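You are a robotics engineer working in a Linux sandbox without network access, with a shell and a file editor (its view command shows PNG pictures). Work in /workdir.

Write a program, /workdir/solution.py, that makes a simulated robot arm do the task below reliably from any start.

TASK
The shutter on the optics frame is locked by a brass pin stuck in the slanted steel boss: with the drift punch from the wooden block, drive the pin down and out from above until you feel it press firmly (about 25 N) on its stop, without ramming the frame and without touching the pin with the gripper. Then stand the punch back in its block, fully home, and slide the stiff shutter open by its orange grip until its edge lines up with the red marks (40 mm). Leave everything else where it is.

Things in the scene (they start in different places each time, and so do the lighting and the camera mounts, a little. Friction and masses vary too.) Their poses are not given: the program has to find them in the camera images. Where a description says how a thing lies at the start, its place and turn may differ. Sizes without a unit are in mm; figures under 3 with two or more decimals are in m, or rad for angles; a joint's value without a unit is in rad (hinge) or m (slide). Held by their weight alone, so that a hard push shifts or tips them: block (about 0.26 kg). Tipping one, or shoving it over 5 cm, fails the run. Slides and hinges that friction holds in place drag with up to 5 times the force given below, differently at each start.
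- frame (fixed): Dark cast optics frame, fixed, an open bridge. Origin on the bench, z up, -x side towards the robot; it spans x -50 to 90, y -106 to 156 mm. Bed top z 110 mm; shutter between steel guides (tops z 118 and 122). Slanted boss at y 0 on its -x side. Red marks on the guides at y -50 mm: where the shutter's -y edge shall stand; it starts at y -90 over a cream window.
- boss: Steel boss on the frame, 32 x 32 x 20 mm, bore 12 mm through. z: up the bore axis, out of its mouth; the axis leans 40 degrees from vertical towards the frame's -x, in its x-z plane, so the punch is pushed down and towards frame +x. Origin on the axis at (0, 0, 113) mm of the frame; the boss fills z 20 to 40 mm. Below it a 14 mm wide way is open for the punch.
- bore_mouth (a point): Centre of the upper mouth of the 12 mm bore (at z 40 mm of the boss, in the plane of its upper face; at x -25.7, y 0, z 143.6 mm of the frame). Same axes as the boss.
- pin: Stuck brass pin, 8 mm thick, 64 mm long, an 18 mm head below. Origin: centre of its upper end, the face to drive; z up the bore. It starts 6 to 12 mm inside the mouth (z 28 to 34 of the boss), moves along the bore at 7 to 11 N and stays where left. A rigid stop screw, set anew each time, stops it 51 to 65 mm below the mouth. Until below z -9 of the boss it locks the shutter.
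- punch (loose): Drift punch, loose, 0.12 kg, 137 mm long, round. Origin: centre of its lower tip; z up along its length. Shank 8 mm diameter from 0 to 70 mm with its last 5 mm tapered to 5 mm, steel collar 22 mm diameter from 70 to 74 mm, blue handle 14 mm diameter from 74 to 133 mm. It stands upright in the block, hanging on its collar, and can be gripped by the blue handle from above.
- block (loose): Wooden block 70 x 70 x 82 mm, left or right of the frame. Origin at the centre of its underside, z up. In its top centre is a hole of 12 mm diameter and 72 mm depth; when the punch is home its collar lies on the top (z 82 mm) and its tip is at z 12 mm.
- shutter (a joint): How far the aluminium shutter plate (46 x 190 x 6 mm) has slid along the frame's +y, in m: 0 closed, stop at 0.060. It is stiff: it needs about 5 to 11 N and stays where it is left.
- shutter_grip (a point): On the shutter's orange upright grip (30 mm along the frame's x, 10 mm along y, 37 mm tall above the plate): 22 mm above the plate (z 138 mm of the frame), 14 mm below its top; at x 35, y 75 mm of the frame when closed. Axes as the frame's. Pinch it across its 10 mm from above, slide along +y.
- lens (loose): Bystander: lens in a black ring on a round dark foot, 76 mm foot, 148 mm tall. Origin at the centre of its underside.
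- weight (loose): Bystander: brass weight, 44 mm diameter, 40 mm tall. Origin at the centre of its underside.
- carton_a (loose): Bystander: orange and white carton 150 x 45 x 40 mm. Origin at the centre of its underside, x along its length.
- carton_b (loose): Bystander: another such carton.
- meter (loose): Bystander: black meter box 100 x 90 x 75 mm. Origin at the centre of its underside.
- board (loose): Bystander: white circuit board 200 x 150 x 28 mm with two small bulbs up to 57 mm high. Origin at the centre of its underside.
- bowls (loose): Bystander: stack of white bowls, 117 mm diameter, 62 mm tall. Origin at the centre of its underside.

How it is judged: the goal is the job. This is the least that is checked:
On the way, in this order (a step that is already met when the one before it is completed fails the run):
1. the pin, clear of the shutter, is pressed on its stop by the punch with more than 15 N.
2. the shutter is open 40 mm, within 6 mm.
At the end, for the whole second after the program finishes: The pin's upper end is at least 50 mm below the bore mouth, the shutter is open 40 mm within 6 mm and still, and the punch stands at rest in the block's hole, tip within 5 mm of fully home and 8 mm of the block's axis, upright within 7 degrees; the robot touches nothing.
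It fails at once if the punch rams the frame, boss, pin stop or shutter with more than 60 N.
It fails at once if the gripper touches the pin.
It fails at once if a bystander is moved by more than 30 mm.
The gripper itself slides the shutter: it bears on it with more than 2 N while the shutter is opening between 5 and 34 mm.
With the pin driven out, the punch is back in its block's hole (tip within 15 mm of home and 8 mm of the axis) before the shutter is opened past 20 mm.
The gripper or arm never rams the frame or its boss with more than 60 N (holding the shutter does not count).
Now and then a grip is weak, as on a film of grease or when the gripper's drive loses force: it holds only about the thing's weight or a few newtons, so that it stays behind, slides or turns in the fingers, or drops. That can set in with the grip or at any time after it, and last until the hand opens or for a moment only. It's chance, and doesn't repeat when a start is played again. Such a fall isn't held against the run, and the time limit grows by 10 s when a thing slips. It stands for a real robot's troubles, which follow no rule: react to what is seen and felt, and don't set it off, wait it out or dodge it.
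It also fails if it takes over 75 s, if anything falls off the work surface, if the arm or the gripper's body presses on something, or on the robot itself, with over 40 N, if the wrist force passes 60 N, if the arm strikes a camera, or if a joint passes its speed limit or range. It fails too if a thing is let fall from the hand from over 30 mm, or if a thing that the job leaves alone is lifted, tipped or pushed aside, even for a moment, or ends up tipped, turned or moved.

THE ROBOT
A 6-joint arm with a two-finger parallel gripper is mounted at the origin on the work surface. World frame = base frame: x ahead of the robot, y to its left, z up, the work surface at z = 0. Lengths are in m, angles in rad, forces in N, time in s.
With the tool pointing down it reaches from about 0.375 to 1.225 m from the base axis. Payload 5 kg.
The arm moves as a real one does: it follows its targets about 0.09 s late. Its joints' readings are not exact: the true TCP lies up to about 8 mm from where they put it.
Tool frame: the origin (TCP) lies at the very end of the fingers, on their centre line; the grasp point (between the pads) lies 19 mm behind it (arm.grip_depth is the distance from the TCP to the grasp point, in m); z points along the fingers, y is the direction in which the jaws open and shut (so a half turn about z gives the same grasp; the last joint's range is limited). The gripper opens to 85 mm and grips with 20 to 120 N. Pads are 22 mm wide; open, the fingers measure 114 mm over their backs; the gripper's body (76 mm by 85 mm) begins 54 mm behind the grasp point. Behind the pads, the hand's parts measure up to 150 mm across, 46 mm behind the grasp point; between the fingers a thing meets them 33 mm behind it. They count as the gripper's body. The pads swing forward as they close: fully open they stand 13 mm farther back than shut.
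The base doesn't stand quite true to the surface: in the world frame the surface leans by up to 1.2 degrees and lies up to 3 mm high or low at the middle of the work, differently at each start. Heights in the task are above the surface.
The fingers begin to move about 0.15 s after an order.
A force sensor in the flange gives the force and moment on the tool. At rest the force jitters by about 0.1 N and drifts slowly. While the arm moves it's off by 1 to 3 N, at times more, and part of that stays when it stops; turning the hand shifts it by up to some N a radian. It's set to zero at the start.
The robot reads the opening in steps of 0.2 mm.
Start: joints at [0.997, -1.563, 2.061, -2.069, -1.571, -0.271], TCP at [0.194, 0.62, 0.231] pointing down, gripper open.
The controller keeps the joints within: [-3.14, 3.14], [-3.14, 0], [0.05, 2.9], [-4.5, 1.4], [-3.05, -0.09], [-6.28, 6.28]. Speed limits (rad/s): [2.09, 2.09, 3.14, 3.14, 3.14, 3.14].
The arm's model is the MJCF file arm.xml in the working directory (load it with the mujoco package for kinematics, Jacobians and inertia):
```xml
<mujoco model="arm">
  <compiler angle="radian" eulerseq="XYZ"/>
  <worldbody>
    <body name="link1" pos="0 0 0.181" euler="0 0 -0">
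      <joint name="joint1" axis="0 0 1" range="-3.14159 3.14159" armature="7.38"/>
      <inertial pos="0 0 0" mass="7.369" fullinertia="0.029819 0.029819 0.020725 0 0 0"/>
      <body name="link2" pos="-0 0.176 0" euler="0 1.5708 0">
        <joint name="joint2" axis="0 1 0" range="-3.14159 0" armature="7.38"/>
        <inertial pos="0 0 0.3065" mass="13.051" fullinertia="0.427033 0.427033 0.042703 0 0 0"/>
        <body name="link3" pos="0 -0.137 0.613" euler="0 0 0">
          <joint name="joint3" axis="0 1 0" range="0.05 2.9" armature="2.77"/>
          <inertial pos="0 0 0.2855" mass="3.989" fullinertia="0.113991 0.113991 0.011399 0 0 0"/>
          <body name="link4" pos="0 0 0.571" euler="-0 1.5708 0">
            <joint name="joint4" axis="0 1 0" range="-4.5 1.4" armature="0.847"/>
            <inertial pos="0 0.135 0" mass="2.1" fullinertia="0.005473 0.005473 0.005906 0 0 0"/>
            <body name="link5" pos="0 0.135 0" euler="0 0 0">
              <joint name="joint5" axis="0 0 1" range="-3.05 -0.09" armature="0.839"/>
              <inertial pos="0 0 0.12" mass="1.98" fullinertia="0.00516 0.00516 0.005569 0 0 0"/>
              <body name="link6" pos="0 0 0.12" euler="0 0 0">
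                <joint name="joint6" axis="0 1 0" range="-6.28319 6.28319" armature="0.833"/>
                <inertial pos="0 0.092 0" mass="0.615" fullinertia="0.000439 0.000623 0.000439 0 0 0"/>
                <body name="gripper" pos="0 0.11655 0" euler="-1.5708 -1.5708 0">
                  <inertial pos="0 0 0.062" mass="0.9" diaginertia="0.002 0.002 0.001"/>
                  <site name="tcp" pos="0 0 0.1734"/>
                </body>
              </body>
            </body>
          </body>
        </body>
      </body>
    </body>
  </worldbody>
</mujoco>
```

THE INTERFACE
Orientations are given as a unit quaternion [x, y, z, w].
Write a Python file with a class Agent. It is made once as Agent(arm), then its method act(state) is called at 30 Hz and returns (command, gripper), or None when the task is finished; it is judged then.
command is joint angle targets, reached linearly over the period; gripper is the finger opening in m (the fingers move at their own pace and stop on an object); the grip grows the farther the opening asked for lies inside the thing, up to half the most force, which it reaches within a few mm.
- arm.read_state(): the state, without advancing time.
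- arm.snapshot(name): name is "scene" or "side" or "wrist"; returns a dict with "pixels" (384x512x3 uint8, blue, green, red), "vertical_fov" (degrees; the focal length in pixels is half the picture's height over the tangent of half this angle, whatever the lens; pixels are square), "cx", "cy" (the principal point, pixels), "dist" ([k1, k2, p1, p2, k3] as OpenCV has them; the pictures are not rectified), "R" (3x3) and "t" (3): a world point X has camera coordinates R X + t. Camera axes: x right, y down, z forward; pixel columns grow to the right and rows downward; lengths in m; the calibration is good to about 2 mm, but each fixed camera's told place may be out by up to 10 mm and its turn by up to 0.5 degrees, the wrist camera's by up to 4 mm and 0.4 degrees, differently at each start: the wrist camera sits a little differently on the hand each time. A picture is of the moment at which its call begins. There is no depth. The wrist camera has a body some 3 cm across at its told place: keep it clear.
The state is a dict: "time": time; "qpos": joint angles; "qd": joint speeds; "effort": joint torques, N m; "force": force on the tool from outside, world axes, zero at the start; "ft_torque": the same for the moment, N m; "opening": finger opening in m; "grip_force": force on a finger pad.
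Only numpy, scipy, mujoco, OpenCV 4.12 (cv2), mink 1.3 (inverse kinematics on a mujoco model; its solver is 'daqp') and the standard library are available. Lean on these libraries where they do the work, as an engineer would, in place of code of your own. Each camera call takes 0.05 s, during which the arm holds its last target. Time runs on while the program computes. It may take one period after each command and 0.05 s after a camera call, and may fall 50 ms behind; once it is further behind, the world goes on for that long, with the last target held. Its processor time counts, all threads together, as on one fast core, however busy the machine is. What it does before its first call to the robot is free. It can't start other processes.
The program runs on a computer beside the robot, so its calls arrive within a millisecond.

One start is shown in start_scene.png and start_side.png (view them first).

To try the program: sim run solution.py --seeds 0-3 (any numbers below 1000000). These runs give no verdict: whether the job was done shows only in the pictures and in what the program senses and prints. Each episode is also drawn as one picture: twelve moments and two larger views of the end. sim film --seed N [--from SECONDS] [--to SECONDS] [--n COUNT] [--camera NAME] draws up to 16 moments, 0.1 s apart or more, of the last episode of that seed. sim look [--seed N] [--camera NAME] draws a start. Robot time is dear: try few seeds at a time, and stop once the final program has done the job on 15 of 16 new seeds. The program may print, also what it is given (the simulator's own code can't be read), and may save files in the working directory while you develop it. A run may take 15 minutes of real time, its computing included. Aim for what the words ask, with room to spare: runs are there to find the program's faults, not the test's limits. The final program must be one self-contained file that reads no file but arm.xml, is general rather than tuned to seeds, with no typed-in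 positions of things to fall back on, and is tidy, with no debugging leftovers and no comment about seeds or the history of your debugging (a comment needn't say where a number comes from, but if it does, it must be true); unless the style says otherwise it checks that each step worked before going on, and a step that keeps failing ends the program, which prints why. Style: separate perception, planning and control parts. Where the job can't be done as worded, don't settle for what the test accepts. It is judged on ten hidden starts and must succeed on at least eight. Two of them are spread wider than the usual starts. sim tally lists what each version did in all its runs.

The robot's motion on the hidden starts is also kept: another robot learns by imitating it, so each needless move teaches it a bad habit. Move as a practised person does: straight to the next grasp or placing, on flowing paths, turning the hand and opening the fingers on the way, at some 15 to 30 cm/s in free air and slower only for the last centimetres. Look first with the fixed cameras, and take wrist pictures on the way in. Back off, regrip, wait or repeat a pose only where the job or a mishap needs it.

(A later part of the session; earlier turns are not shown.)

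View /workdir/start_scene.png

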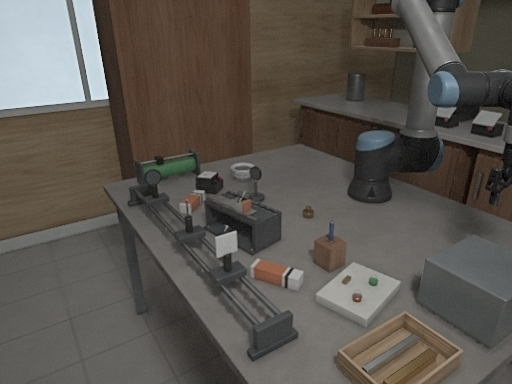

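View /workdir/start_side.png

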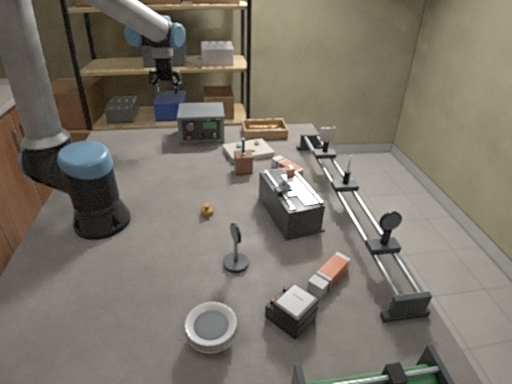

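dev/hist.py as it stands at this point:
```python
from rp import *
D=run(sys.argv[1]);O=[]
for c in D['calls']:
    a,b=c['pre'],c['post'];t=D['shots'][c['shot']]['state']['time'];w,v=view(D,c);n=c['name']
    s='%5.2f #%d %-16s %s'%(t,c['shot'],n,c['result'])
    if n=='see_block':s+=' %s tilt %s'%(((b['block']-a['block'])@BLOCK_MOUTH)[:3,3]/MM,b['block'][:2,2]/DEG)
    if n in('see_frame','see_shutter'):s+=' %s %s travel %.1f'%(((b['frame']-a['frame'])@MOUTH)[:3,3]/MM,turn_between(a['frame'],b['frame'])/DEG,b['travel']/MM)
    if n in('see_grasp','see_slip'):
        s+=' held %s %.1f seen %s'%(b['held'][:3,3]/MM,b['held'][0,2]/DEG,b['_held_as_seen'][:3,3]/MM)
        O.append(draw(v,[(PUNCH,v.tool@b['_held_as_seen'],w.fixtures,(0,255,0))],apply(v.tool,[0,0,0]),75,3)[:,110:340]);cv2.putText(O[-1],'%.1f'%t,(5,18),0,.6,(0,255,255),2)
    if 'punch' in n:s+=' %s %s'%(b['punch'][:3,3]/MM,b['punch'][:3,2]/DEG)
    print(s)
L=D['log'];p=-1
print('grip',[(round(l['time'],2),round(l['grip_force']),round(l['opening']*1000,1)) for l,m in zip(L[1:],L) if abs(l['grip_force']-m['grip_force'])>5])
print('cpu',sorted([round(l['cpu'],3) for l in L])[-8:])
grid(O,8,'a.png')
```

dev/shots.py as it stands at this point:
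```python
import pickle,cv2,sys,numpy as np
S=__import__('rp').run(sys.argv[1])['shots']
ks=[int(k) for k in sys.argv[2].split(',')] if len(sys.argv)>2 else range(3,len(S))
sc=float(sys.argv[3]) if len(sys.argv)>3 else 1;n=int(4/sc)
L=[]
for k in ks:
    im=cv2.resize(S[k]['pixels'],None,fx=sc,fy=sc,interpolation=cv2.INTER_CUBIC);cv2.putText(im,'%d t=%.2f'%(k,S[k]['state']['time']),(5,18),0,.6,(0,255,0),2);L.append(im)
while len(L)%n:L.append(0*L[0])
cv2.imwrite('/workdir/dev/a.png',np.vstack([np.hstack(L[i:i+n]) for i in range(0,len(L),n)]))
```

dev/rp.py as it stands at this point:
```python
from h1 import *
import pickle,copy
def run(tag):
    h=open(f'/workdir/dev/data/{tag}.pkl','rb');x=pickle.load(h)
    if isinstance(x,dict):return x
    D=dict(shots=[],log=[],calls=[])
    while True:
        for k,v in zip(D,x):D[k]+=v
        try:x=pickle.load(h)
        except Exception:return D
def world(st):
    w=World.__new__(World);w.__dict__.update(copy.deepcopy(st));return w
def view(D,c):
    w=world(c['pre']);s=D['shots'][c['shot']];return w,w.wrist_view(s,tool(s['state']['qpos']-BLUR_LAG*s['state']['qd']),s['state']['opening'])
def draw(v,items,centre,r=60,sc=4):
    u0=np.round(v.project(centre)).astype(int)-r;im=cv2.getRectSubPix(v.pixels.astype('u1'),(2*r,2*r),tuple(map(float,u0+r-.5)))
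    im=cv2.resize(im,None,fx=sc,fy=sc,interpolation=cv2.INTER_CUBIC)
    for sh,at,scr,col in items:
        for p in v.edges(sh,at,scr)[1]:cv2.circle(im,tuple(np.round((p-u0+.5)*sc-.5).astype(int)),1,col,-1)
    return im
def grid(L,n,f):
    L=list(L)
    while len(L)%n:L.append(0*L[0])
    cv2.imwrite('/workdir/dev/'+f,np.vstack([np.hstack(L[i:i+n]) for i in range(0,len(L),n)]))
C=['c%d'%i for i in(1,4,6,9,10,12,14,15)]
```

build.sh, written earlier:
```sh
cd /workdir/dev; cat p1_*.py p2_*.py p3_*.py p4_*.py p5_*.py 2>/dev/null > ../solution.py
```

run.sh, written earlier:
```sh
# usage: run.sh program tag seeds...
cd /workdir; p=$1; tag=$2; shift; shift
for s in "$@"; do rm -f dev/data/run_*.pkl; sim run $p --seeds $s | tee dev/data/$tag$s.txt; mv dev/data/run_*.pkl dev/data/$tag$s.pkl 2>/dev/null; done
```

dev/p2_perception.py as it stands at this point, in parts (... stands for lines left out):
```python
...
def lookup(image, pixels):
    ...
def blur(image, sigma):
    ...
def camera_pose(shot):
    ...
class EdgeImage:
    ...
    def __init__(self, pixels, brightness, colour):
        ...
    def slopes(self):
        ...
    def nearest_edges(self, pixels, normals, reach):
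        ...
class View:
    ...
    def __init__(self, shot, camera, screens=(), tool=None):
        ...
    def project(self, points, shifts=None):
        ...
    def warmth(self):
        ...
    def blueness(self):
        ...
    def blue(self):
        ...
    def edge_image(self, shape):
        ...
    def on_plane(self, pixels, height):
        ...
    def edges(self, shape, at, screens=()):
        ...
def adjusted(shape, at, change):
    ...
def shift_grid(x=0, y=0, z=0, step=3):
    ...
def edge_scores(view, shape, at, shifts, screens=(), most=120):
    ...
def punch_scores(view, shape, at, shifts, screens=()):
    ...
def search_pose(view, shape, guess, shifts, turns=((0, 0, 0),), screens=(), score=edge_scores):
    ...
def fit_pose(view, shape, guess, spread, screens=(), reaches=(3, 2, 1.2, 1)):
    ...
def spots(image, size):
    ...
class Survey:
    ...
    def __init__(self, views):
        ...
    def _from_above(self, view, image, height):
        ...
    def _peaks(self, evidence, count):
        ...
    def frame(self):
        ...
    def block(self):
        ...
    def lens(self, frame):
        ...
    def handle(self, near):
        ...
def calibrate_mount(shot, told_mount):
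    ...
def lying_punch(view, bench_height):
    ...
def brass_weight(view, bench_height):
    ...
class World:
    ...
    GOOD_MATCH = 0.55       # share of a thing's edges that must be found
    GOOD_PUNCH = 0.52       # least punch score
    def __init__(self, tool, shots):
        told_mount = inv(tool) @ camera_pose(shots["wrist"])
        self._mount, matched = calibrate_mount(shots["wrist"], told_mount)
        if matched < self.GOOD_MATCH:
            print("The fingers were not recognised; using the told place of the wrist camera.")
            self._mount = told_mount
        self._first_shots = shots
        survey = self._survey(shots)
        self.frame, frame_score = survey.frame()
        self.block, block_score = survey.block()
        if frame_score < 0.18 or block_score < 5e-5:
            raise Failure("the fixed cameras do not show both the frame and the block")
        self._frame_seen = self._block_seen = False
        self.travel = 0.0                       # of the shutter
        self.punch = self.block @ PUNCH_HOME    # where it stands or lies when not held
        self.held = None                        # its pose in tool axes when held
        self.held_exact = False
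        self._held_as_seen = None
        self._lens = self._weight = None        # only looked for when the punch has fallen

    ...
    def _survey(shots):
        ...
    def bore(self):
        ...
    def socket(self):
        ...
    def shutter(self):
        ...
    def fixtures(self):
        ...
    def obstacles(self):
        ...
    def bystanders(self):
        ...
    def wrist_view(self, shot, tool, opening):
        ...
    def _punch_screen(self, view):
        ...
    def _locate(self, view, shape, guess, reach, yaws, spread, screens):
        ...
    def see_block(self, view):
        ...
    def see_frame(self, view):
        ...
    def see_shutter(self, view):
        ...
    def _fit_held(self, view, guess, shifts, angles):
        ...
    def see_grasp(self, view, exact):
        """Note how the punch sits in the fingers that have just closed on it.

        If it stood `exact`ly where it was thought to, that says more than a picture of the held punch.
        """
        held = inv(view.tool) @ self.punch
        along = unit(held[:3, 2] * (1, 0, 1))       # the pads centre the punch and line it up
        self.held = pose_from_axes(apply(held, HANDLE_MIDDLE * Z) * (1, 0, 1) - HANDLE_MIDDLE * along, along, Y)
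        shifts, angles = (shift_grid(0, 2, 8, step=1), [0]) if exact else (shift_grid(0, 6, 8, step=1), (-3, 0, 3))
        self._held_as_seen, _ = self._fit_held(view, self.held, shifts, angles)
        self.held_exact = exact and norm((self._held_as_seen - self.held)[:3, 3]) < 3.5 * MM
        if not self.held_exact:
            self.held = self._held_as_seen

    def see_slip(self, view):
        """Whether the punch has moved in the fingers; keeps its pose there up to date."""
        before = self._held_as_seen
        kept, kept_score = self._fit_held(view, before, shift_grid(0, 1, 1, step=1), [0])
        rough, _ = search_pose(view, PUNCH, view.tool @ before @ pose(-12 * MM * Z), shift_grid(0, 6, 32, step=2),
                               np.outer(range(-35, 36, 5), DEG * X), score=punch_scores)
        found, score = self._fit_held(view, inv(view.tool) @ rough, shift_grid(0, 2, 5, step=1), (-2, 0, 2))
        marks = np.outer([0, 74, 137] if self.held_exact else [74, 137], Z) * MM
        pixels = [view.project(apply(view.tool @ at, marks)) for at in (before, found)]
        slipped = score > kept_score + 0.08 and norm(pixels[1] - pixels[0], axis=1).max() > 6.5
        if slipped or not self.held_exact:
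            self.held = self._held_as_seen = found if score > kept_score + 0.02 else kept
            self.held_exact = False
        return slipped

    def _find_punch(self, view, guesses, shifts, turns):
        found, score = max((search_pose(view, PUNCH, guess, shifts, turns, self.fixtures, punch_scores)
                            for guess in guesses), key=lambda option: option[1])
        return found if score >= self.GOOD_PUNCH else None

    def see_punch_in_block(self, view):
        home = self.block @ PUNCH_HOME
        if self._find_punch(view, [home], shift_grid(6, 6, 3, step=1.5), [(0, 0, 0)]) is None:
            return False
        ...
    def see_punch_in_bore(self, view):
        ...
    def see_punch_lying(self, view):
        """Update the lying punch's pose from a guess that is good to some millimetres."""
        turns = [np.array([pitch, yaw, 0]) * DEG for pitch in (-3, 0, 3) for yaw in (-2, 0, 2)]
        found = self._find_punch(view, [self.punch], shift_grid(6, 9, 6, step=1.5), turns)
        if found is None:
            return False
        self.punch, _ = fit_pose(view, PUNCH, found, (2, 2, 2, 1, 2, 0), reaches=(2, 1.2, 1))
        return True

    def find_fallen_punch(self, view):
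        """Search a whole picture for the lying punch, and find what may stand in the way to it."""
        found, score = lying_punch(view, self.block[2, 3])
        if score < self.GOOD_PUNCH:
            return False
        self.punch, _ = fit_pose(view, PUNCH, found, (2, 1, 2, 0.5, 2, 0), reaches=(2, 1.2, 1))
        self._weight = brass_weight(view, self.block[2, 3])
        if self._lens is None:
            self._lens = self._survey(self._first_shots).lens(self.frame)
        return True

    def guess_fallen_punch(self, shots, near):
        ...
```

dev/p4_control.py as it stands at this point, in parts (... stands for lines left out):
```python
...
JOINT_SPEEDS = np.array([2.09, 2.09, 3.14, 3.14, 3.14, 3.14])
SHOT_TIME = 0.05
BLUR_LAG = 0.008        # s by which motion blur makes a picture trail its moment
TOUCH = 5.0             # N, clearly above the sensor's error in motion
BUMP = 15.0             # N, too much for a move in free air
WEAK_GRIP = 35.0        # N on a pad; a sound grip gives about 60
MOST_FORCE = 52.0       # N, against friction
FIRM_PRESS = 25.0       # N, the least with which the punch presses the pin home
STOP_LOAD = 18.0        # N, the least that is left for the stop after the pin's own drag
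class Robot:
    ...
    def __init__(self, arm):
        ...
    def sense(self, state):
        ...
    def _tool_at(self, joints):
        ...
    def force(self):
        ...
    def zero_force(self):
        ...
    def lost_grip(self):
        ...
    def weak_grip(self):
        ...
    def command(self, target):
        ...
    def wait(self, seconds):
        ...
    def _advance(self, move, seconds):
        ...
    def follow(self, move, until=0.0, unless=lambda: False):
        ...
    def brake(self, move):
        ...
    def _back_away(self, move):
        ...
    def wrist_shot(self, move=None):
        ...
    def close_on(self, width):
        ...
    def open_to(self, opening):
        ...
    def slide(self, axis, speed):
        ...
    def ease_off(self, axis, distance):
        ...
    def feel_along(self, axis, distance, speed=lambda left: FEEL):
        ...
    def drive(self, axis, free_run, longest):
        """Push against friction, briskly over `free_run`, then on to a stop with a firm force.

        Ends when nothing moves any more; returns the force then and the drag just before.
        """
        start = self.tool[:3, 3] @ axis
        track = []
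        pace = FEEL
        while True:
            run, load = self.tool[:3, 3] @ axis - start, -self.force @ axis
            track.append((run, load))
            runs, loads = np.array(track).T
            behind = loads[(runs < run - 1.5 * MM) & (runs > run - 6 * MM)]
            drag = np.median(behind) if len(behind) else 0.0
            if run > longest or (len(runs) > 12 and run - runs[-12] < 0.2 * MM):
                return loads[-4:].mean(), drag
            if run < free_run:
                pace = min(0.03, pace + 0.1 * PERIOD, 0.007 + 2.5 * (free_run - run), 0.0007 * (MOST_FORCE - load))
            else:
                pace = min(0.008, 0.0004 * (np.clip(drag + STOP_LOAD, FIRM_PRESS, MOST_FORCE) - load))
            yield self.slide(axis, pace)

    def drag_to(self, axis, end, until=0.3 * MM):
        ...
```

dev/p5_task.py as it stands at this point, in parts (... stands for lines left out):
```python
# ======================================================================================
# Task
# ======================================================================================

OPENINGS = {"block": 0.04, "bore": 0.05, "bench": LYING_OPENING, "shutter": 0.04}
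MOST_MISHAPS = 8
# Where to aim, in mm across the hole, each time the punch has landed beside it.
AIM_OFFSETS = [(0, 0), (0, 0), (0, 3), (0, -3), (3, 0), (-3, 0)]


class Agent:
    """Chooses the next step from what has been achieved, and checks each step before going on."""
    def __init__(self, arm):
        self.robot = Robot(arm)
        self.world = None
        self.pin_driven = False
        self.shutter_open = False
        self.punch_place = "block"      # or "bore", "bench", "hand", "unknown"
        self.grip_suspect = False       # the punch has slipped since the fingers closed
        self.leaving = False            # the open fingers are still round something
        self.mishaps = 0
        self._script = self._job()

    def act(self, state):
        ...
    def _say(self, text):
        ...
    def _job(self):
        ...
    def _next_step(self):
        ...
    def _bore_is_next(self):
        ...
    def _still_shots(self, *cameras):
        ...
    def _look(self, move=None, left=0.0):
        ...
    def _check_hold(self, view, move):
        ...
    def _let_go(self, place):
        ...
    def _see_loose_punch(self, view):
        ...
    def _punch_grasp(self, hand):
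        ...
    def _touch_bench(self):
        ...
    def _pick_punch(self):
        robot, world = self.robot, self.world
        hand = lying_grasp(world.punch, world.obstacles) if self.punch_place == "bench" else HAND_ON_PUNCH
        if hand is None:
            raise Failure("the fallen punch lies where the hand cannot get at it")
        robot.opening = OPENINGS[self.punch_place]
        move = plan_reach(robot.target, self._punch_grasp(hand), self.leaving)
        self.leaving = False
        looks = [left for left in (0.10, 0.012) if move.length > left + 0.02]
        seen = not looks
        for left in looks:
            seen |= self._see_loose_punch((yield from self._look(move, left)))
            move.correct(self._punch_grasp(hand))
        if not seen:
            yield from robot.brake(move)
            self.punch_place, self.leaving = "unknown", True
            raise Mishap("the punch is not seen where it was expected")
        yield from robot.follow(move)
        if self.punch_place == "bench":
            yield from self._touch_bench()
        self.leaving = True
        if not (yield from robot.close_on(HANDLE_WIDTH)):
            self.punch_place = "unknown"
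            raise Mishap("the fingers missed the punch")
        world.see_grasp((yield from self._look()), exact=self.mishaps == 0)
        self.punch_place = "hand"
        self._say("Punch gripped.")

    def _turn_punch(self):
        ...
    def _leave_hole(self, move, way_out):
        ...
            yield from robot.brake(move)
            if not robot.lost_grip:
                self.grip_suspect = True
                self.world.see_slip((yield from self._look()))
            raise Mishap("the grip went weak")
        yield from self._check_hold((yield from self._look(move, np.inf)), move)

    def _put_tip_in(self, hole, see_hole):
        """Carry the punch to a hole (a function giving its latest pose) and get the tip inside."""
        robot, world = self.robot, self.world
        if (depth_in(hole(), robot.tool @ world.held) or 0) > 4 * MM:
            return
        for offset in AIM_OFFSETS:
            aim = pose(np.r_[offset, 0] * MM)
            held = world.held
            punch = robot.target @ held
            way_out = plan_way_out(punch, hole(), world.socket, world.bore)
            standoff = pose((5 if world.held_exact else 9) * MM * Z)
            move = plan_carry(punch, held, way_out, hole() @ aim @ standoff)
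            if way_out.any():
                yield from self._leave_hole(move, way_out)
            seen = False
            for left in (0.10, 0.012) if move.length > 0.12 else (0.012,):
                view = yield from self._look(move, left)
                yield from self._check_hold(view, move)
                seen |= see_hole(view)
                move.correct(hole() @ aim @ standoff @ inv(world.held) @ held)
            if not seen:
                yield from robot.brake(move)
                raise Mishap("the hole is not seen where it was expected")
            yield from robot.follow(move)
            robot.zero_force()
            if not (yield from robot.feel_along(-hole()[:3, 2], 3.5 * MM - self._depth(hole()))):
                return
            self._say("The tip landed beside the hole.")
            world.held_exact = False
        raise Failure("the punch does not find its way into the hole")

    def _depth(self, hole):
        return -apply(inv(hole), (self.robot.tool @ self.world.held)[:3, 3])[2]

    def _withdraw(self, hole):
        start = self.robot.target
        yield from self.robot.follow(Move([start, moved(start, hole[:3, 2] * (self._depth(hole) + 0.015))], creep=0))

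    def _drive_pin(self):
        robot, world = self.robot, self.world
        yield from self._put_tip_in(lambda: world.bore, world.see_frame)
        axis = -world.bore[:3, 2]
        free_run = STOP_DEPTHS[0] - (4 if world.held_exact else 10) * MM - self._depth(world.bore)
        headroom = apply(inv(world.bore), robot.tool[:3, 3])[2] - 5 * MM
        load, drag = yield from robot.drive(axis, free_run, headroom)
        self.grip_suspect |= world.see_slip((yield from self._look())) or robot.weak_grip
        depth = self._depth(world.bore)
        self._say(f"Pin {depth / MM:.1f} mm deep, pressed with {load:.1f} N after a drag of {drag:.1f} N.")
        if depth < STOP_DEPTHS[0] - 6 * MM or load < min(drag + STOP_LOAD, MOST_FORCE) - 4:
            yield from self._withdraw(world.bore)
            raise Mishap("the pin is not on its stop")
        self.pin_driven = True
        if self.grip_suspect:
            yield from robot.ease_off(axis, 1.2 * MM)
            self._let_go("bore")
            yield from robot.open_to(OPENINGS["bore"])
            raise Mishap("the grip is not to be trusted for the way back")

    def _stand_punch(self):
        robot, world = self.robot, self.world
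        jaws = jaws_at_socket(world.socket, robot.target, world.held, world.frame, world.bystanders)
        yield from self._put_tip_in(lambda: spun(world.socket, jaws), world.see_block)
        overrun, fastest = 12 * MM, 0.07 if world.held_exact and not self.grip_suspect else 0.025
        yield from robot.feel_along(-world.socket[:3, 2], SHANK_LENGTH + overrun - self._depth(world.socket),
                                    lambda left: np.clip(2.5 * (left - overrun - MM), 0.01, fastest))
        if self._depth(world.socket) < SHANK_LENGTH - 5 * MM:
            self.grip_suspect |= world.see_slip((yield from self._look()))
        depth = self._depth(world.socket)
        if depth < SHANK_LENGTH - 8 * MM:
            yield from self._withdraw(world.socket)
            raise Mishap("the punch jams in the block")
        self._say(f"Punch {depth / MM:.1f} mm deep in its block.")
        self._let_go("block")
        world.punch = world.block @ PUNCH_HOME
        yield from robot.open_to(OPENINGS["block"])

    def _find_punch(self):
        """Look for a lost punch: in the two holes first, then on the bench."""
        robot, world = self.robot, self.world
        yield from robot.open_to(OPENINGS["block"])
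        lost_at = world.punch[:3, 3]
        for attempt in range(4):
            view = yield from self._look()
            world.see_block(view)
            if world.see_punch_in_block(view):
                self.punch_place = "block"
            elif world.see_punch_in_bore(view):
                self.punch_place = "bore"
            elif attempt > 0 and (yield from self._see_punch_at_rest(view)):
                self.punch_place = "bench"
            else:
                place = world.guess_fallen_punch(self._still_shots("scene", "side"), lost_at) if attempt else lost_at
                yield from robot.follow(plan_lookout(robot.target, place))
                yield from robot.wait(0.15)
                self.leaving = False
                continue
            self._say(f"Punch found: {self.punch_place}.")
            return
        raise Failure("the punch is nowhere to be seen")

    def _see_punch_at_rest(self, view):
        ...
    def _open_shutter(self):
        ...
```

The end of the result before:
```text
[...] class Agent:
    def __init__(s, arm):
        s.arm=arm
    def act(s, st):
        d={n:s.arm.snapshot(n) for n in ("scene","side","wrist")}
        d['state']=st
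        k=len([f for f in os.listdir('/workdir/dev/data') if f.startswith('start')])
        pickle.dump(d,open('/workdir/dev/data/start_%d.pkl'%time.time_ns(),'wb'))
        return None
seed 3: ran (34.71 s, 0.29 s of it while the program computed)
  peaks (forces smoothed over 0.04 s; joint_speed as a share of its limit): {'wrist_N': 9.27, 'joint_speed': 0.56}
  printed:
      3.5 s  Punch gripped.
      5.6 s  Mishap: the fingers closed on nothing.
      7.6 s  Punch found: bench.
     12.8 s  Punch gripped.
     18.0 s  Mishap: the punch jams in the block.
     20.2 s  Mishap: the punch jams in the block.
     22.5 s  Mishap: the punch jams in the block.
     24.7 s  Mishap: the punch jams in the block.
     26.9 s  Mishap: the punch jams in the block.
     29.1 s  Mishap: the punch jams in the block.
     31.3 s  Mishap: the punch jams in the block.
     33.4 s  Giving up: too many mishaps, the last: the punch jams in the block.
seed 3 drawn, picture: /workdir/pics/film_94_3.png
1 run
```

```bash
cd /workdir/dev && python hist.py d3; python shots.py d3 8,9,10,11,12,13,14,15,16,17,18,19
```

View /workdir/dev/a.png

View /workdir/pics/film_94_3.png

```text
 2.11 #3 see_block        True [-0.3  3.3  6.3] tilt [-0.4 -0.3]
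 2.73 #4 see_block        True [ 1.  -1.1 -1.1] tilt [-0.5 -0.4]
 3.51 #5 see_grasp        None held [-0.  -0.  91.2] 0.0 seen [-1.6  0.2 93.2]
 4.19 #6 see_slip         False held [-0.  -0.  91.2] 0.0 seen [-1.6  0.2 93.2]
 5.97 #7 see_block        False [0. 0. 0.] tilt [-0.5 -0.4]
 5.97 #7 see_punch_in_block False [463.4  -6.6 202.7] [-26.2  -1.4  50.9]
 5.97 #7 see_punch_in_bore False [463.4  -6.6 202.7] [-26.2  -1.4  50.9]
 7.19 #8 see_block        False [0. 0. 0.] tilt [-0.5 -0.4]
 7.19 #8 see_punch_in_block False [463.4  -6.6 202.7] [-26.2  -1.4  50.9]
 7.19 #8 see_punch_in_bore False [463.4  -6.6 202.7] [-26.2  -1.4  50.9]
 7.19 #8 find_fallen_punch True [375.9 -62.3  21.2] [ 9.9 56.3 -4. ]
 7.64 #9 find_fallen_punch True [370.6 -61.1  20.8] [12.6 55.8 -3.9]
10.22 #10 see_punch_lying  True [374.2 -55.2  15.7] [11.5 56.1 -1.1]
10.81 #11 see_punch_lying  True [373.1 -57.9  12.4] [11.4 56.1 -1.4]
12.82 #12 see_grasp        None held [75.   0.  71.5] -40.5 seen [75.   0.  71.5]
13.71 #13 see_slip         False held [76.3  0.1 73.1] -42.2 seen [76.3  0.1 73.1]
15.46 #14 see_slip         False held [76.5  0.1 72. ] -42.2 seen [76.5  0.1 72. ]
15.46 #14 see_block        True [ 0.4 -6.7 -0.2] tilt [-0.5 -0.5]
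16.04 #15 see_slip         False held [76.4  0.2 72.8] -42.2 seen [76.4  0.2 72.8]
16.04 #15 see_block        True [ 0.2  0.2 -0.2] tilt [-0.5 -0.5]
17.39 #16 see_slip         False held [76.5  0.4 71.1] -42.3 seen [76.5  0.4 71.1]
18.31 #17 see_slip         False held [76.4  0.3 72.4] -42.3 seen [76.4  0.3 72.4]
18.31 #17 see_block        True [-0.1 -0.3 -0.3] tilt [-0.5 -0.5]
19.62 #18 see_slip         False held [76.6  0.4 70.9] -42.3 seen [76.6  0.4 70.9]
20.54 #19 see_slip         False held [76.5  0.4 72.3] -42.3 seen [76.5  0.4 72.3]
20.54 #19 see_block        True [ 0.   0.2 -0.3] tilt [-0.5 -0.5]
21.86 #20 see_slip         False held [76.7  0.5 70.6] -42.3 seen [76.7  0.5 70.6]
22.77 #21 see_slip         False held [76.5  0.3 71.8] -42.3 seen [76.5  0.3 71.8]
22.77 #21 see_block        True [-0.   0.2 -0.2] tilt [-0.5 -0.5]
24.06 #22 see_slip         False held [76.7  0.4 70.7] -42.3 seen [76.7  0.4 70.7]
24.98 #23 see_slip         False held [76.5  0.4 71.8] -42.3 seen [76.5  0.4 71.8]
24.98 #23 see_block        True [-0.   0.2 -0.2] tilt [-0.5 -0.5]
26.26 #24 see_slip         False held [76.1  0.4 72.5] -42.3 seen [76.1  0.4 72.5]
27.14 #25 see_slip         False held [76.3  0.6 73.4] -42.3 seen [76.3  0.6 73.4]
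27.14 #25 see_block        True [ 0.   0.2 -0.2] tilt [-0.5 -0.5]
28.46 #26 see_slip         False held [76.4  0.6 71.9] -42.3 seen [76.4  0.6 71.9]
29.38 #27 see_slip         False held [76.4  0.5 73. ] -42.4 seen [76.4  0.5 73. ]
29.38 #27 see_block        True [-0.1  0.2 -0.2] tilt [-0.6 -0.5]
30.66 #28 see_slip         False held [76.5  0.6 71.7] -42.4 seen [76.5  0.6 71.7]
31.57 #29 see_slip         False held [76.4  0.5 72.9] -42.4 seen [76.4  0.5 72.9]
31.57 #29 see_block        True [-0.   0.2 -0.2] tilt [-0.6 -0.5]
32.83 #30 see_slip         False held [76.5  0.5 71.5] -42.4 seen [76.5  0.5 71.5]
grip [(3.48, 58, 12.6), (4.97, 4, 14.0), (12.76, 48, 11.7), (12.79, 60, 11.2)]
cpu [0.063, 0.064, 0.065, 0.065, 0.069, 0.071, 0.172, 0.307]
```

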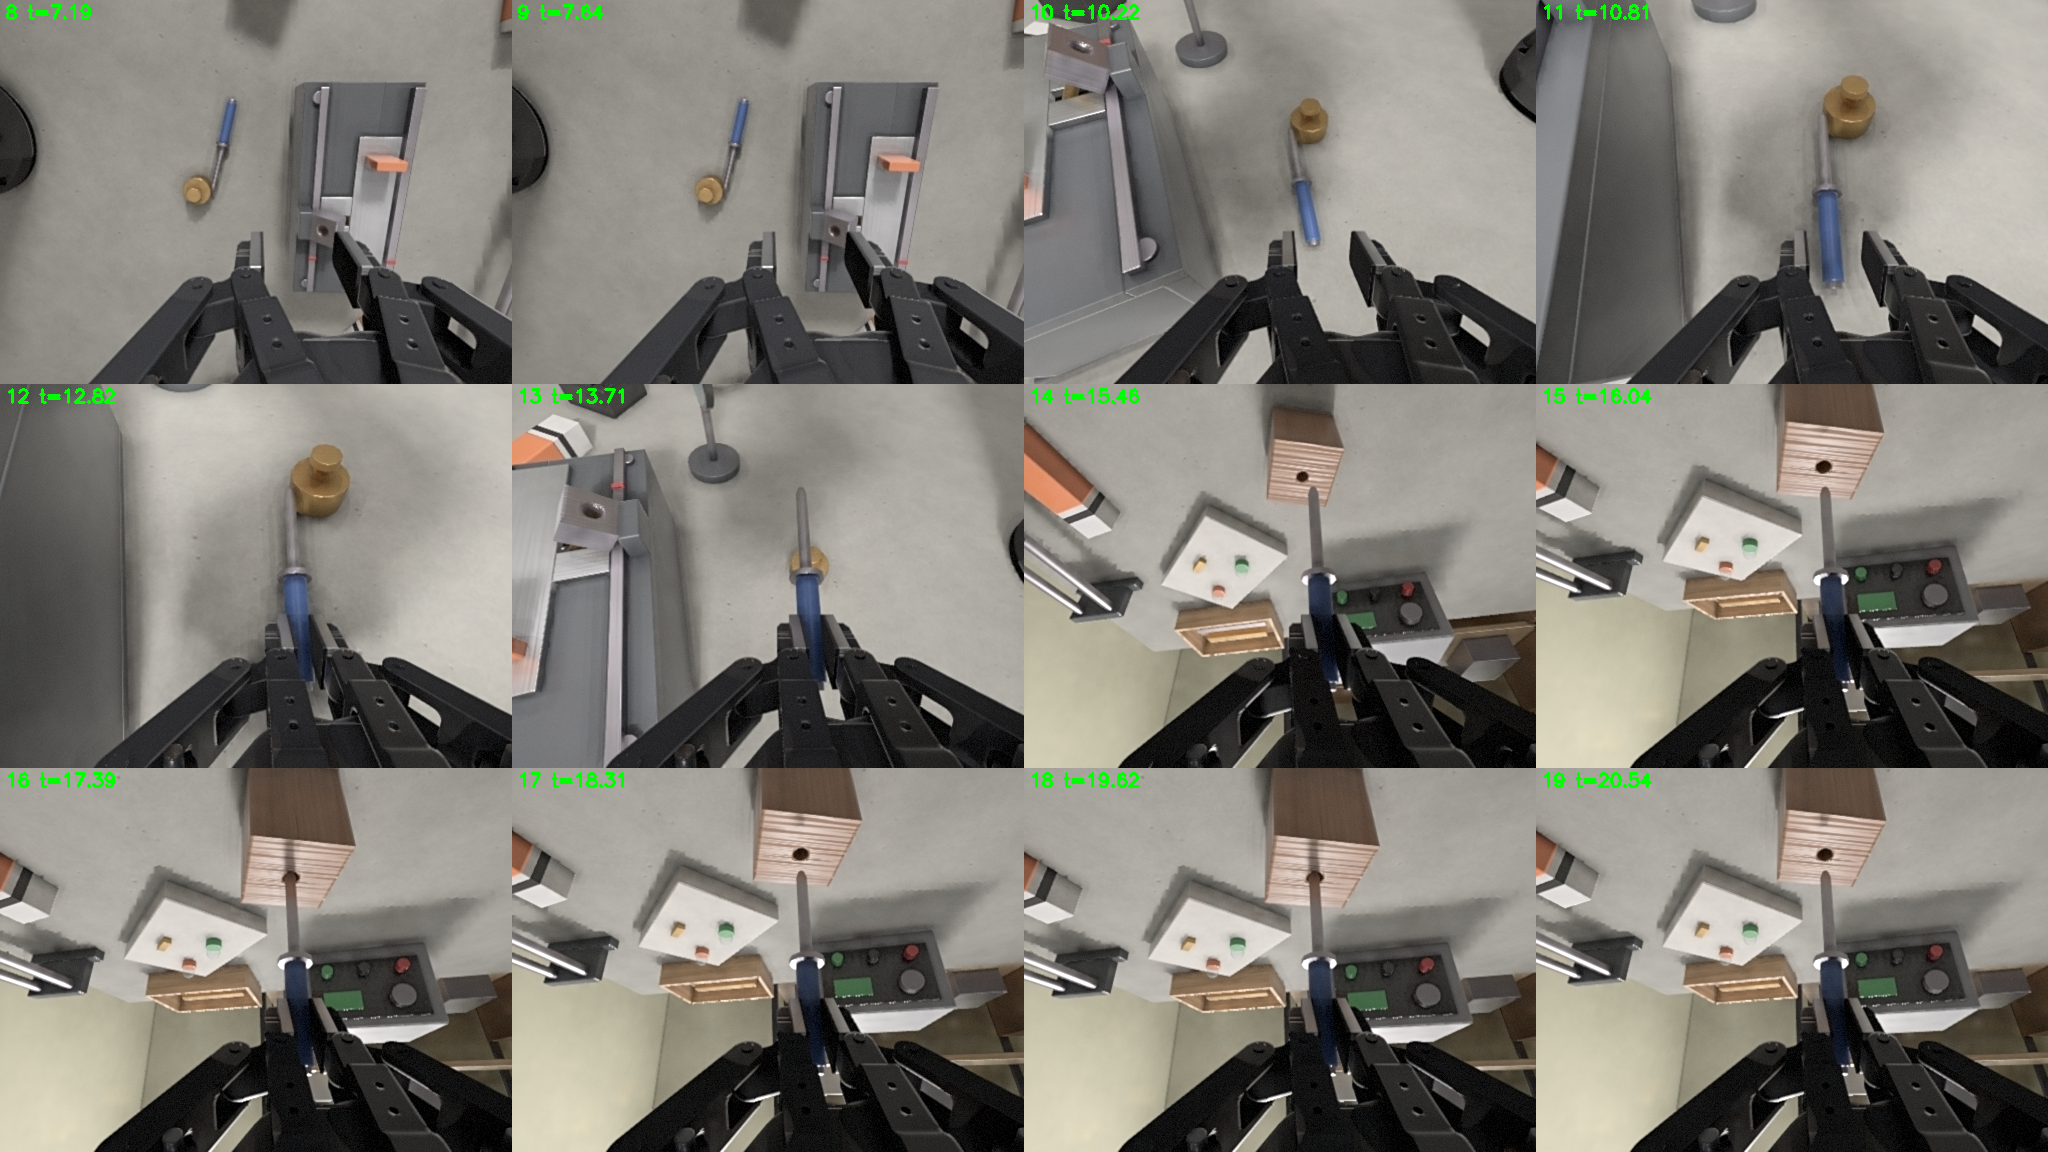

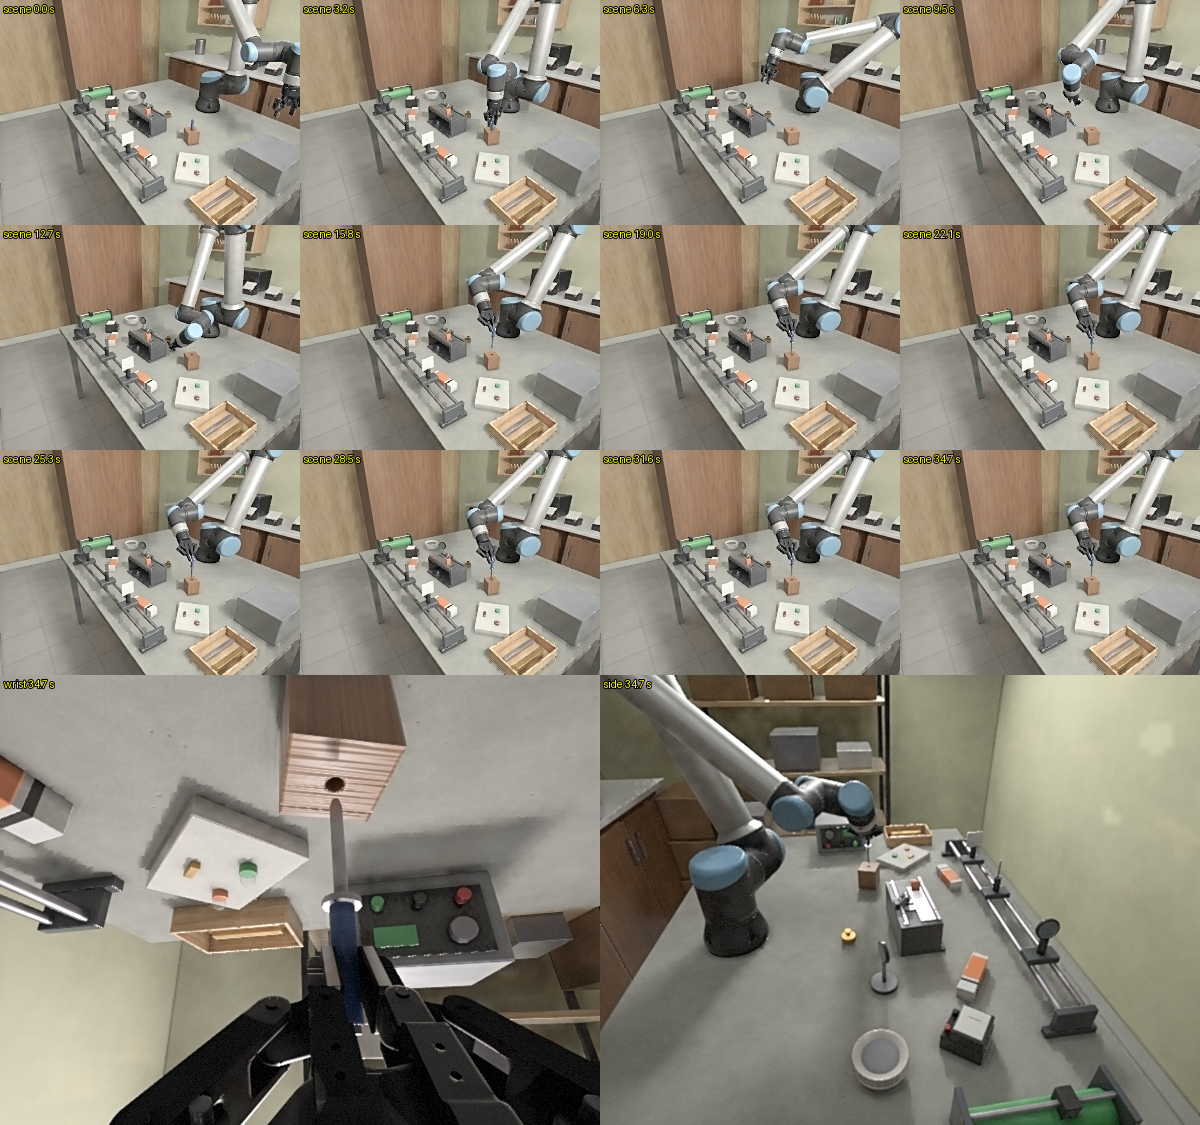

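```bash
cd /workdir/dev && cat > t20.py <<'E'
from rp import *
D=run(sys.argv[1]);a,b=map(float,sys.argv[2:4])
ct=[D['shots'][c['shot']]['state']['time'] for c in D['calls']]
f0=None
for l in D['log']:
    if a<l['time']<b:
        w=D['calls'][np.searchsorted(ct,l['time'])-1]['post'];H=w['block']@BLOCK_MOUTH if len(sys.argv)<5 else w['frame']@MOUTH
        if f0 is None:f0=l['force']
        held=w['held'] if w['held'] is not None else np.eye(4)
        print('%.2f'%l['time'],(inv(H)@l['tool']@held)[:3,3]/MM,H[:3,:3].T@(l['force']-f0),l['tool'][:3,:3].T@(l['force']-f0),round(l['grip_force']),l['opening'])
E
python t20.py d3 16.5 17.6;python t20.py d3 19.1 19.7
```

```text
16.52 [-0.   0.1  7.2] [0. 0. 0.] [0. 0. 0.] 59 0.011184
16.56 [-0.   0.1  6.7] [ 0.2  0.1 -0.1] [-0.1  0.1  0.2] 59 0.011184
16.59 [-0.   0.1  6.2] [0.7 0.4 0. ] [-0.5  0.3  0.5] 59 0.011184
16.62 [-0.   0.1  5.7] [0.5 0.3 0.2] [-0.5  0.2  0.2] 59 0.011184
16.66 [-0.   0.1  5.2] [0.2 0.3 0.2] [-0.4  0.3  0. ] 59 0.011184
16.69 [-0.   0.1  4.7] [-0.2  0.3 -0.1] [ 0.2  0.3 -0.1] 59 0.011184
16.73 [-0.   0.1  4.2] [-0.1 -0.1  0.2] [-0.1 -0.1 -0.2] 59 0.011184
16.76 [-0.   0.1  3.7] [ 0.1 -0.1  0. ] [-0.1 -0.1  0.1] 59 0.011184
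16.79 [-0.   0.1  3.2] [ 0.3  0.3 -0.1] [-0.2  0.3  0.4] 59 0.011184
16.82 [-0.   0.1  2.7] [ 0.1 -0.  -0.7] [ 0.4 -0.1  0.6] 59 0.011184
16.86 [-0.   0.1  2.2] [ 0.4  0.4 -0.3] [-0.1  0.3  0.5] 59 0.011184
16.89 [-0.   0.1  1.7] [ 0.5  0.8 -0.4] [-0.1  0.7  0.7] 59 0.011184
16.93 [-0.1  0.1  1.2] [1.2 0.6 0.2] [-1.   0.5  0.8] 59 0.011184
16.96 [-0.   0.1  0.7] [0.9 0.2 0.7] [-1.1  0.1  0.2] 59 0.011184
16.99 [-0.   0.1  0.2] [ 0.5 -0.1  0.2] [-0.5 -0.2  0.2] 59 0.011184
17.02 [-0.   0.1 -0.3] [ 0.6 -0.4  0.3] [-0.6 -0.5  0.2] 59 0.011184
17.06 [-0.   0.1 -0.8] [ 1.  -0.2  0.5] [-1.  -0.3  0.4] 59 0.011184
17.09 [-0.   0.1 -1.3] [ 1.2 -0.2  0.7] [-1.3 -0.4  0.4] 59 0.011184
17.12 [-0.   0.1 -1.8] [ 0.5 -0.6  0.3] [-0.5 -0.7  0.1] 59 0.011184
17.16 [-0.   0.1 -2.3] [ 1.1 -0.5  0. ] [-0.7 -0.7  0.7] 59 0.011184
17.19 [-0.   0.1 -2.8] [ 1.3 -0.6  0.5] [-1.2 -0.8  0.5] 59 0.011184
17.23 [-0.   0.1 -3.3] [ 1.  -0.7  0.3] [-0.8 -0.8  0.4] 59 0.011184
17.26 [-0.   0.1 -3.8] [ 0.6 -0.6 -0.2] [-0.2 -0.7  0.5] 59 0.011184
17.29 [-0.   0.1 -4.3] [ 0.7 -0.7  0.2] [-0.5 -0.8  0.3] 59 0.011184
17.32 [-0.   0.1 -4.9] [ 0.1 -0.6  1.3] [-0.9 -0.7 -0.9] 59 0.011184
17.36 [ 0.1 -0.1 -5.4] [ 0.2  0.5 10.1] [-7.6  0.5 -6.7] 60 0.011184
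17.39 [ 0.2 -0.4 -5.8] [ 0.4  0.7 14. ] [-10.6   0.6  -9.1] 60 0.011184
17.48 [-1.3 -0.3 -4.3] [0.5 0.2 4.4] [-3.6  0.1 -2.6] 60 0.011184
17.51 [-1.3 -0.3 -4.2] [0.5 0.1 3.6] [-3.   0.  -2.1] 60 0.011184
17.54 [-1.3 -0.2 -4.1] [0.6 0.1 3. ] [-2.7  0.1 -1.6] 59 0.011184
17.57 [-1.3 -0.2 -4. ] [0.8 0.2 1.8] [-1.9  0.1 -0.6] 59 0.011184
19.12 [-0.   0.1  2.2] [0. 0. 0.] [0. 0. 0.] 59 0.011184
19.16 [-0.   0.1  1.7] [-0.  -0.3 -0.6] [ 0.5 -0.3  0.4] 59 0.011184
19.19 [-0.   0.1  1.2] [-0.4  0.  -0.1] [ 0.3  0.1 -0.2] 59 0.011184
19.23 [-0.   0.1  0.7] [-0.7  0.3 -0. ] [ 0.5  0.4 -0.5] 59 0.011184
19.26 [-0.   0.1  0.2] [-0.3  0.1  0.8] [-0.3  0.1 -0.7] 59 0.011184
19.29 [-0.   0.1 -0.3] [-0.5 -0.3  0.3] [ 0.2 -0.2 -0.6] 59 0.011184
19.32 [-0.   0.1 -0.8] [-0.3 -0.3  0.4] [-0.1 -0.3 -0.6] 59 0.011184
19.36 [-0.   0.1 -1.3] [-0.9 -0.1  0.6] [ 0.1  0.1 -1.1] 59 0.011184
19.39 [-0.   0.1 -1.8] [-0.6 -0.4  0.2] [ 0.3 -0.3 -0.6] 59 0.011184
19.43 [-0.   0.1 -2.3] [-0.7  0.1  0.7] [-0.1  0.2 -1. ] 59 0.011184
19.46 [-0.   0.1 -2.8] [-0.2 -0.1  0.1] [ 0.1 -0.1 -0.2] 59 0.011184
19.49 [-0.   0.1 -3.3] [-0.5 -0.4  0.1] [ 0.3 -0.3 -0.5] 59 0.011184
19.52 [-0.   0.1 -3.8] [-0.3 -0.9 -0.2] [ 0.4 -0.9 -0.2] 59 0.011184
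19.56 [-0.   0.1 -4.3] [-0.1 -0.6  0.6] [-0.3 -0.6 -0.5] 59 0.011184
19.59 [ 0.  -0.  -4.8] [-0.5  0.2  8.1] [-5.6  0.2 -5.8] 60 0.011184
19.62 [ 0.2 -0.3 -5.1] [-0.6  0.3 11.5] [-8.2  0.3 -8.2] 60 0.011184
```

```bash
cd /workdir && python - <<'E'
def sub(p,pairs):
    s=open(p).read()
    for a,b in pairs:
        assert s.count(a)==1,(p,a,s.count(a))
        s=s.replace(a,b)
    open(p,'w').write(s)
sub('dev/p2_perception.py',[
("""        self._held_as_seen = None
""","""        self._held_as_seen = None
        self._felt_shift = np.zeros(3)          # from where it is seen to where it was felt
"""),
("""else (shift_grid(0, 6, 8, step=1), (-3, 0, 3))
        self._held_as_seen, _ = self._fit_held(view, self.held, shifts, angles)
""","""else (shift_grid(0, 6, 8, step=1), (-3, 0, 3))
        self._held_as_seen, _ = self._fit_held(view, self.held, shifts, angles)
"""),
("""        shifts, angles = (shift_grid(0, 2, 8, step=1), [0]) if exact else (shift_grid(0, 6, 8, step=1), (-3, 0, 3))
        self._held_as_seen, _ = self._fit_held(view, self.held, shifts, angles)
""","""        self._held_as_seen, _ = self._fit_held(view, self.held, shift_grid(0, 2 if exact else 5, 8, step=1), [0])
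        self._felt_shift = np.zeros(3)
"""),
("""        if slipped or not self.held_exact:
            self.held = self._held_as_seen = found if score > kept_score + 0.02 else kept
            self.held_exact = False
        return slipped
""","""        if slipped or not self.held_exact:
            self._held_as_seen = found if score > kept_score + 0.08 else kept
            self.held, self.held_exact = moved(self._held_as_seen, self._felt_shift), False
        return slipped

    def note_landing(self, tool, hole):
        \"\"\"The tip touches the face round a hole, which shows how far along the line of sight it really is.\"\"\"
        to_hole = inv(hole) @ tool
        eye, tip = self._mount[:3, 3], self.held[:3, 3]
        eye_height, tip_height = apply(to_hole, [eye, tip])[:, 2]
        shift = limited((tip - eye) * tip_height / (eye_height - tip_height), 12 * MM)
        self._felt_shift = self._felt_shift + shift
        self.held, self.held_exact = moved(self.held, shift), False
"""),
("""        turns = [np.array([pitch, yaw, 0]) * DEG for pitch in (-3, 0, 3) for yaw in (-2, 0, 2)]
        found = self._find_punch(view, [self.punch], shift_grid(6, 9, 6, step=1.5), turns)
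""","""        found = self._find_punch(view, [self.punch], shift_grid(6, 9, 9, step=1.5), np.outer((-2, 0, 2), DEG * Y))
"""),
("(2, 2, 2, 1, 2, 0)","(2, 2, 2, 0.3, 2, 0)"),
("(2, 1, 2, 0.5, 2, 0)","(2, 1, 2, 0.3, 2, 0)"),
])
sub('dev/p4_control.py',[
("""        track = []
        pace = FEEL
""","""        track = []
        pace, wary_until = FEEL, -np.inf
"""),
("""            if run < free_run:
                pace = min(0.03, pace + 0.1 * PERIOD, 0.007 + 2.5 * (free_run - run), 0.0007 * (MOST_FORCE - load))
            else:
                pace = min(0.008, 0.0004 * (np.clip(drag + STOP_LOAD, FIRM_PRESS, MOST_FORCE) - load))
            yield self.slide(axis, pace)
""","""            if run >= free_run:
                pace = min(0.008, 0.0004 * (np.clip(drag + STOP_LOAD, FIRM_PRESS, MOST_FORCE) - load))
            elif run < wary_until:
                pace = min(0.005, 0.0002 * (MOST_FORCE - load))
            elif load > drag + BUMP:        # something hard, and too early for the stop
                pace, wary_until = 0.0, run + 3 * MM
                yield from self.ease_off(axis, 0.0)
            else:
                pace = min(0.03, pace + 0.1 * PERIOD, 0.007 + 2.5 * (free_run - run), 0.0007 * (MOST_FORCE - load))
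            yield self.slide(axis, pace)
"""),
])
s=open('dev/p5_task.py').read()
a=s.index("    def _put_tip_in");b=s.index("    def _find_punch")
s=s[:a]+'''    def _put_tip_in(self, hole, see_hole):
        """Carry the punch to a hole (a function giving its latest pose) and get the tip inside."""
        robot, world = self.robot, self.world
        if (depth_in(hole(), robot.tool @ world.held) or 0) > 4 * MM:
            return
        across = AIM_OFFSETS[self.landings % len(AIM_OFFSETS)]
        aim = pose(np.r_[across, 5 if world.held_exact else 9] * MM)
        held = world.held
        punch = robot.target @ held
        way_out = plan_way_out(punch, hole(), world.socket, world.bore)
        move = plan_carry(punch, held, way_out, hole() @ aim)
        if way_out.any():
            yield from self._leave_hole(move, way_out)
        seen = False
        for left in (0.10, 0.012) if move.length > 0.12 else (0.012,):
            view = yield from self._look(move, left)
            yield from self._check_hold(view, move)
            seen |= see_hole(view)
            move.correct(hole() @ aim @ inv(world.held) @ held)
        if not seen:
            yield from robot.brake(move)
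            raise Mishap("the hole is not seen where it was expected")
        yield from robot.follow(move)
        robot.zero_force()
        if (yield from robot.feel_along(-hole()[:3, 2], 3.5 * MM - self._depth(hole()))):
            yield from self._stopped_short(hole(), "the tip landed beside the hole")

    def _depth(self, hole):
        return -apply(inv(hole), (self.robot.tool @ self.world.held)[:3, 3])[2]

    def _stopped_short(self, hole, why):
        """Back out of a hole for another try; a stop near its mouth means that the tip missed it."""
        if self._depth(hole) < 14 * MM:
            self.world.note_landing(self.robot.tool, hole)
        self.landings += 1
        start = self.robot.target
        yield from self.robot.follow(Move([start, moved(start, hole[:3, 2] * (self._depth(hole) + 0.015))], creep=0))
        raise Mishap(why)

    def _drive_pin(self):
        robot, world = self.robot, self.world
        yield from self._put_tip_in(lambda: world.bore, world.see_frame)
        axis = -world.bore[:3, 2]
        free_run = STOP_DEPTHS[0] - (4 if world.held_exact else 10) * MM - self._depth(world.bore)
        headroom = apply(inv(world.bore), robot.tool[:3, 3])[2] - 5 * MM
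        load, drag = yield from robot.drive(axis, free_run, headroom)
        self.grip_suspect |= world.see_slip((yield from self._look())) or robot.weak_grip
        depth = self._depth(world.bore)
        self._say(f"Pin {depth / MM:.1f} mm deep, pressed with {load:.1f} N after a drag of {drag:.1f} N.")
        if depth < STOP_DEPTHS[0] - 6 * MM or load < min(drag + STOP_LOAD, MOST_FORCE) - 4:
            yield from self._stopped_short(world.bore, "the pin is not on its stop")
        self.pin_driven = True
        if self.grip_suspect:
            yield from robot.ease_off(axis, 1.2 * MM)
            self._let_go("bore")
            yield from robot.open_to(OPENINGS["bore"])
            raise Mishap("the grip is not to be trusted for the way back")

    def _stand_punch(self):
        robot, world = self.robot, self.world
        jaws = jaws_at_socket(world.socket, robot.target, world.held, world.frame, world.bystanders)
        yield from self._put_tip_in(lambda: spun(world.socket, jaws), world.see_block)
        overrun, fastest = 12 * MM, 0.07 if world.held_exact and not self.grip_suspect else 0.025
        yield from robot.feel_along(-world.socket[:3, 2], SHANK_LENGTH + overrun - self._depth(world.socket),
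                                    lambda left: np.clip(2.5 * (left - overrun - MM), 0.01, fastest))
        if self._depth(world.socket) < SHANK_LENGTH - 5 * MM:
            self.grip_suspect |= world.see_slip((yield from self._look()))
        depth = self._depth(world.socket)
        if depth < SHANK_LENGTH - 12 * MM:
            yield from self._stopped_short(world.socket, "the punch does not go home in the block")
        self._say(f"Punch {depth / MM:.1f} mm deep in its block.")
        self._let_go("block")
        world.punch = world.block @ PUNCH_HOME
        yield from robot.open_to(OPENINGS["block"])

'''+s[b:]
open('dev/p5_task.py','w').write(s)
sub('dev/p5_task.py',[
("""        self.mishaps = 0
""","""        self.landings = 0               # times the punch has stopped short in a hole since then
        self.mishaps = 0
"""),
("""        self.grip_suspect = False       # the punch has slipped since the fingers closed
        self.leaving = False            # the open fingers are still round something
        self.landings = 0               # times the punch has stopped short in a hole since then
""","""        self.leaving = False            # the open fingers are still round something
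        self.grip_suspect = False       # the punch has slipped since the fingers closed
        self.landings = 0               # times it has stopped short at a hole since they closed
"""),
("""        self.punch_place = "hand"
""","""        self.punch_place, self.landings = "hand", 0
"""),
("MOST_MISHAPS = 8","MOST_MISHAPS = 10"),
])
E
sh dev/build.sh; cd dev;  sh run.sh dev/inject.py d 3
```

```text
seed 3: ran (32.47 s, 0.36 s of it while the program computed)
  peaks (forces smoothed over 0.04 s; joint_speed as a share of its limit): {'wrist_N': 29.12, 'joint_speed': 0.56}
  printed:
      3.5 s  Punch gripped.
      5.7 s  Mishap: the fingers closed on nothing.
      7.8 s  Punch found: bench.
     12.2 s  Punch gripped.
     14.4 s  Mishap: the hand bumped into something.
     16.2 s  Mishap: the hand bumped into something.
     18.1 s  Mishap: the hand bumped into something.
     20.0 s  Mishap: the hand bumped into something.
     21.8 s  Mishap: the hand bumped into something.
     23.7 s  Mishap: the hand bumped into something.
     25.6 s  Mishap: the hand bumped into something.
     27.4 s  Mishap: the hand bumped into something.
     29.3 s  Mishap: the hand bumped into something.
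     31.2 s  Giving up: too many mishaps, the last: the hand bumped into something.
seed 3 drawn, picture: /workdir/pics/film_95_3.png
1 run
```

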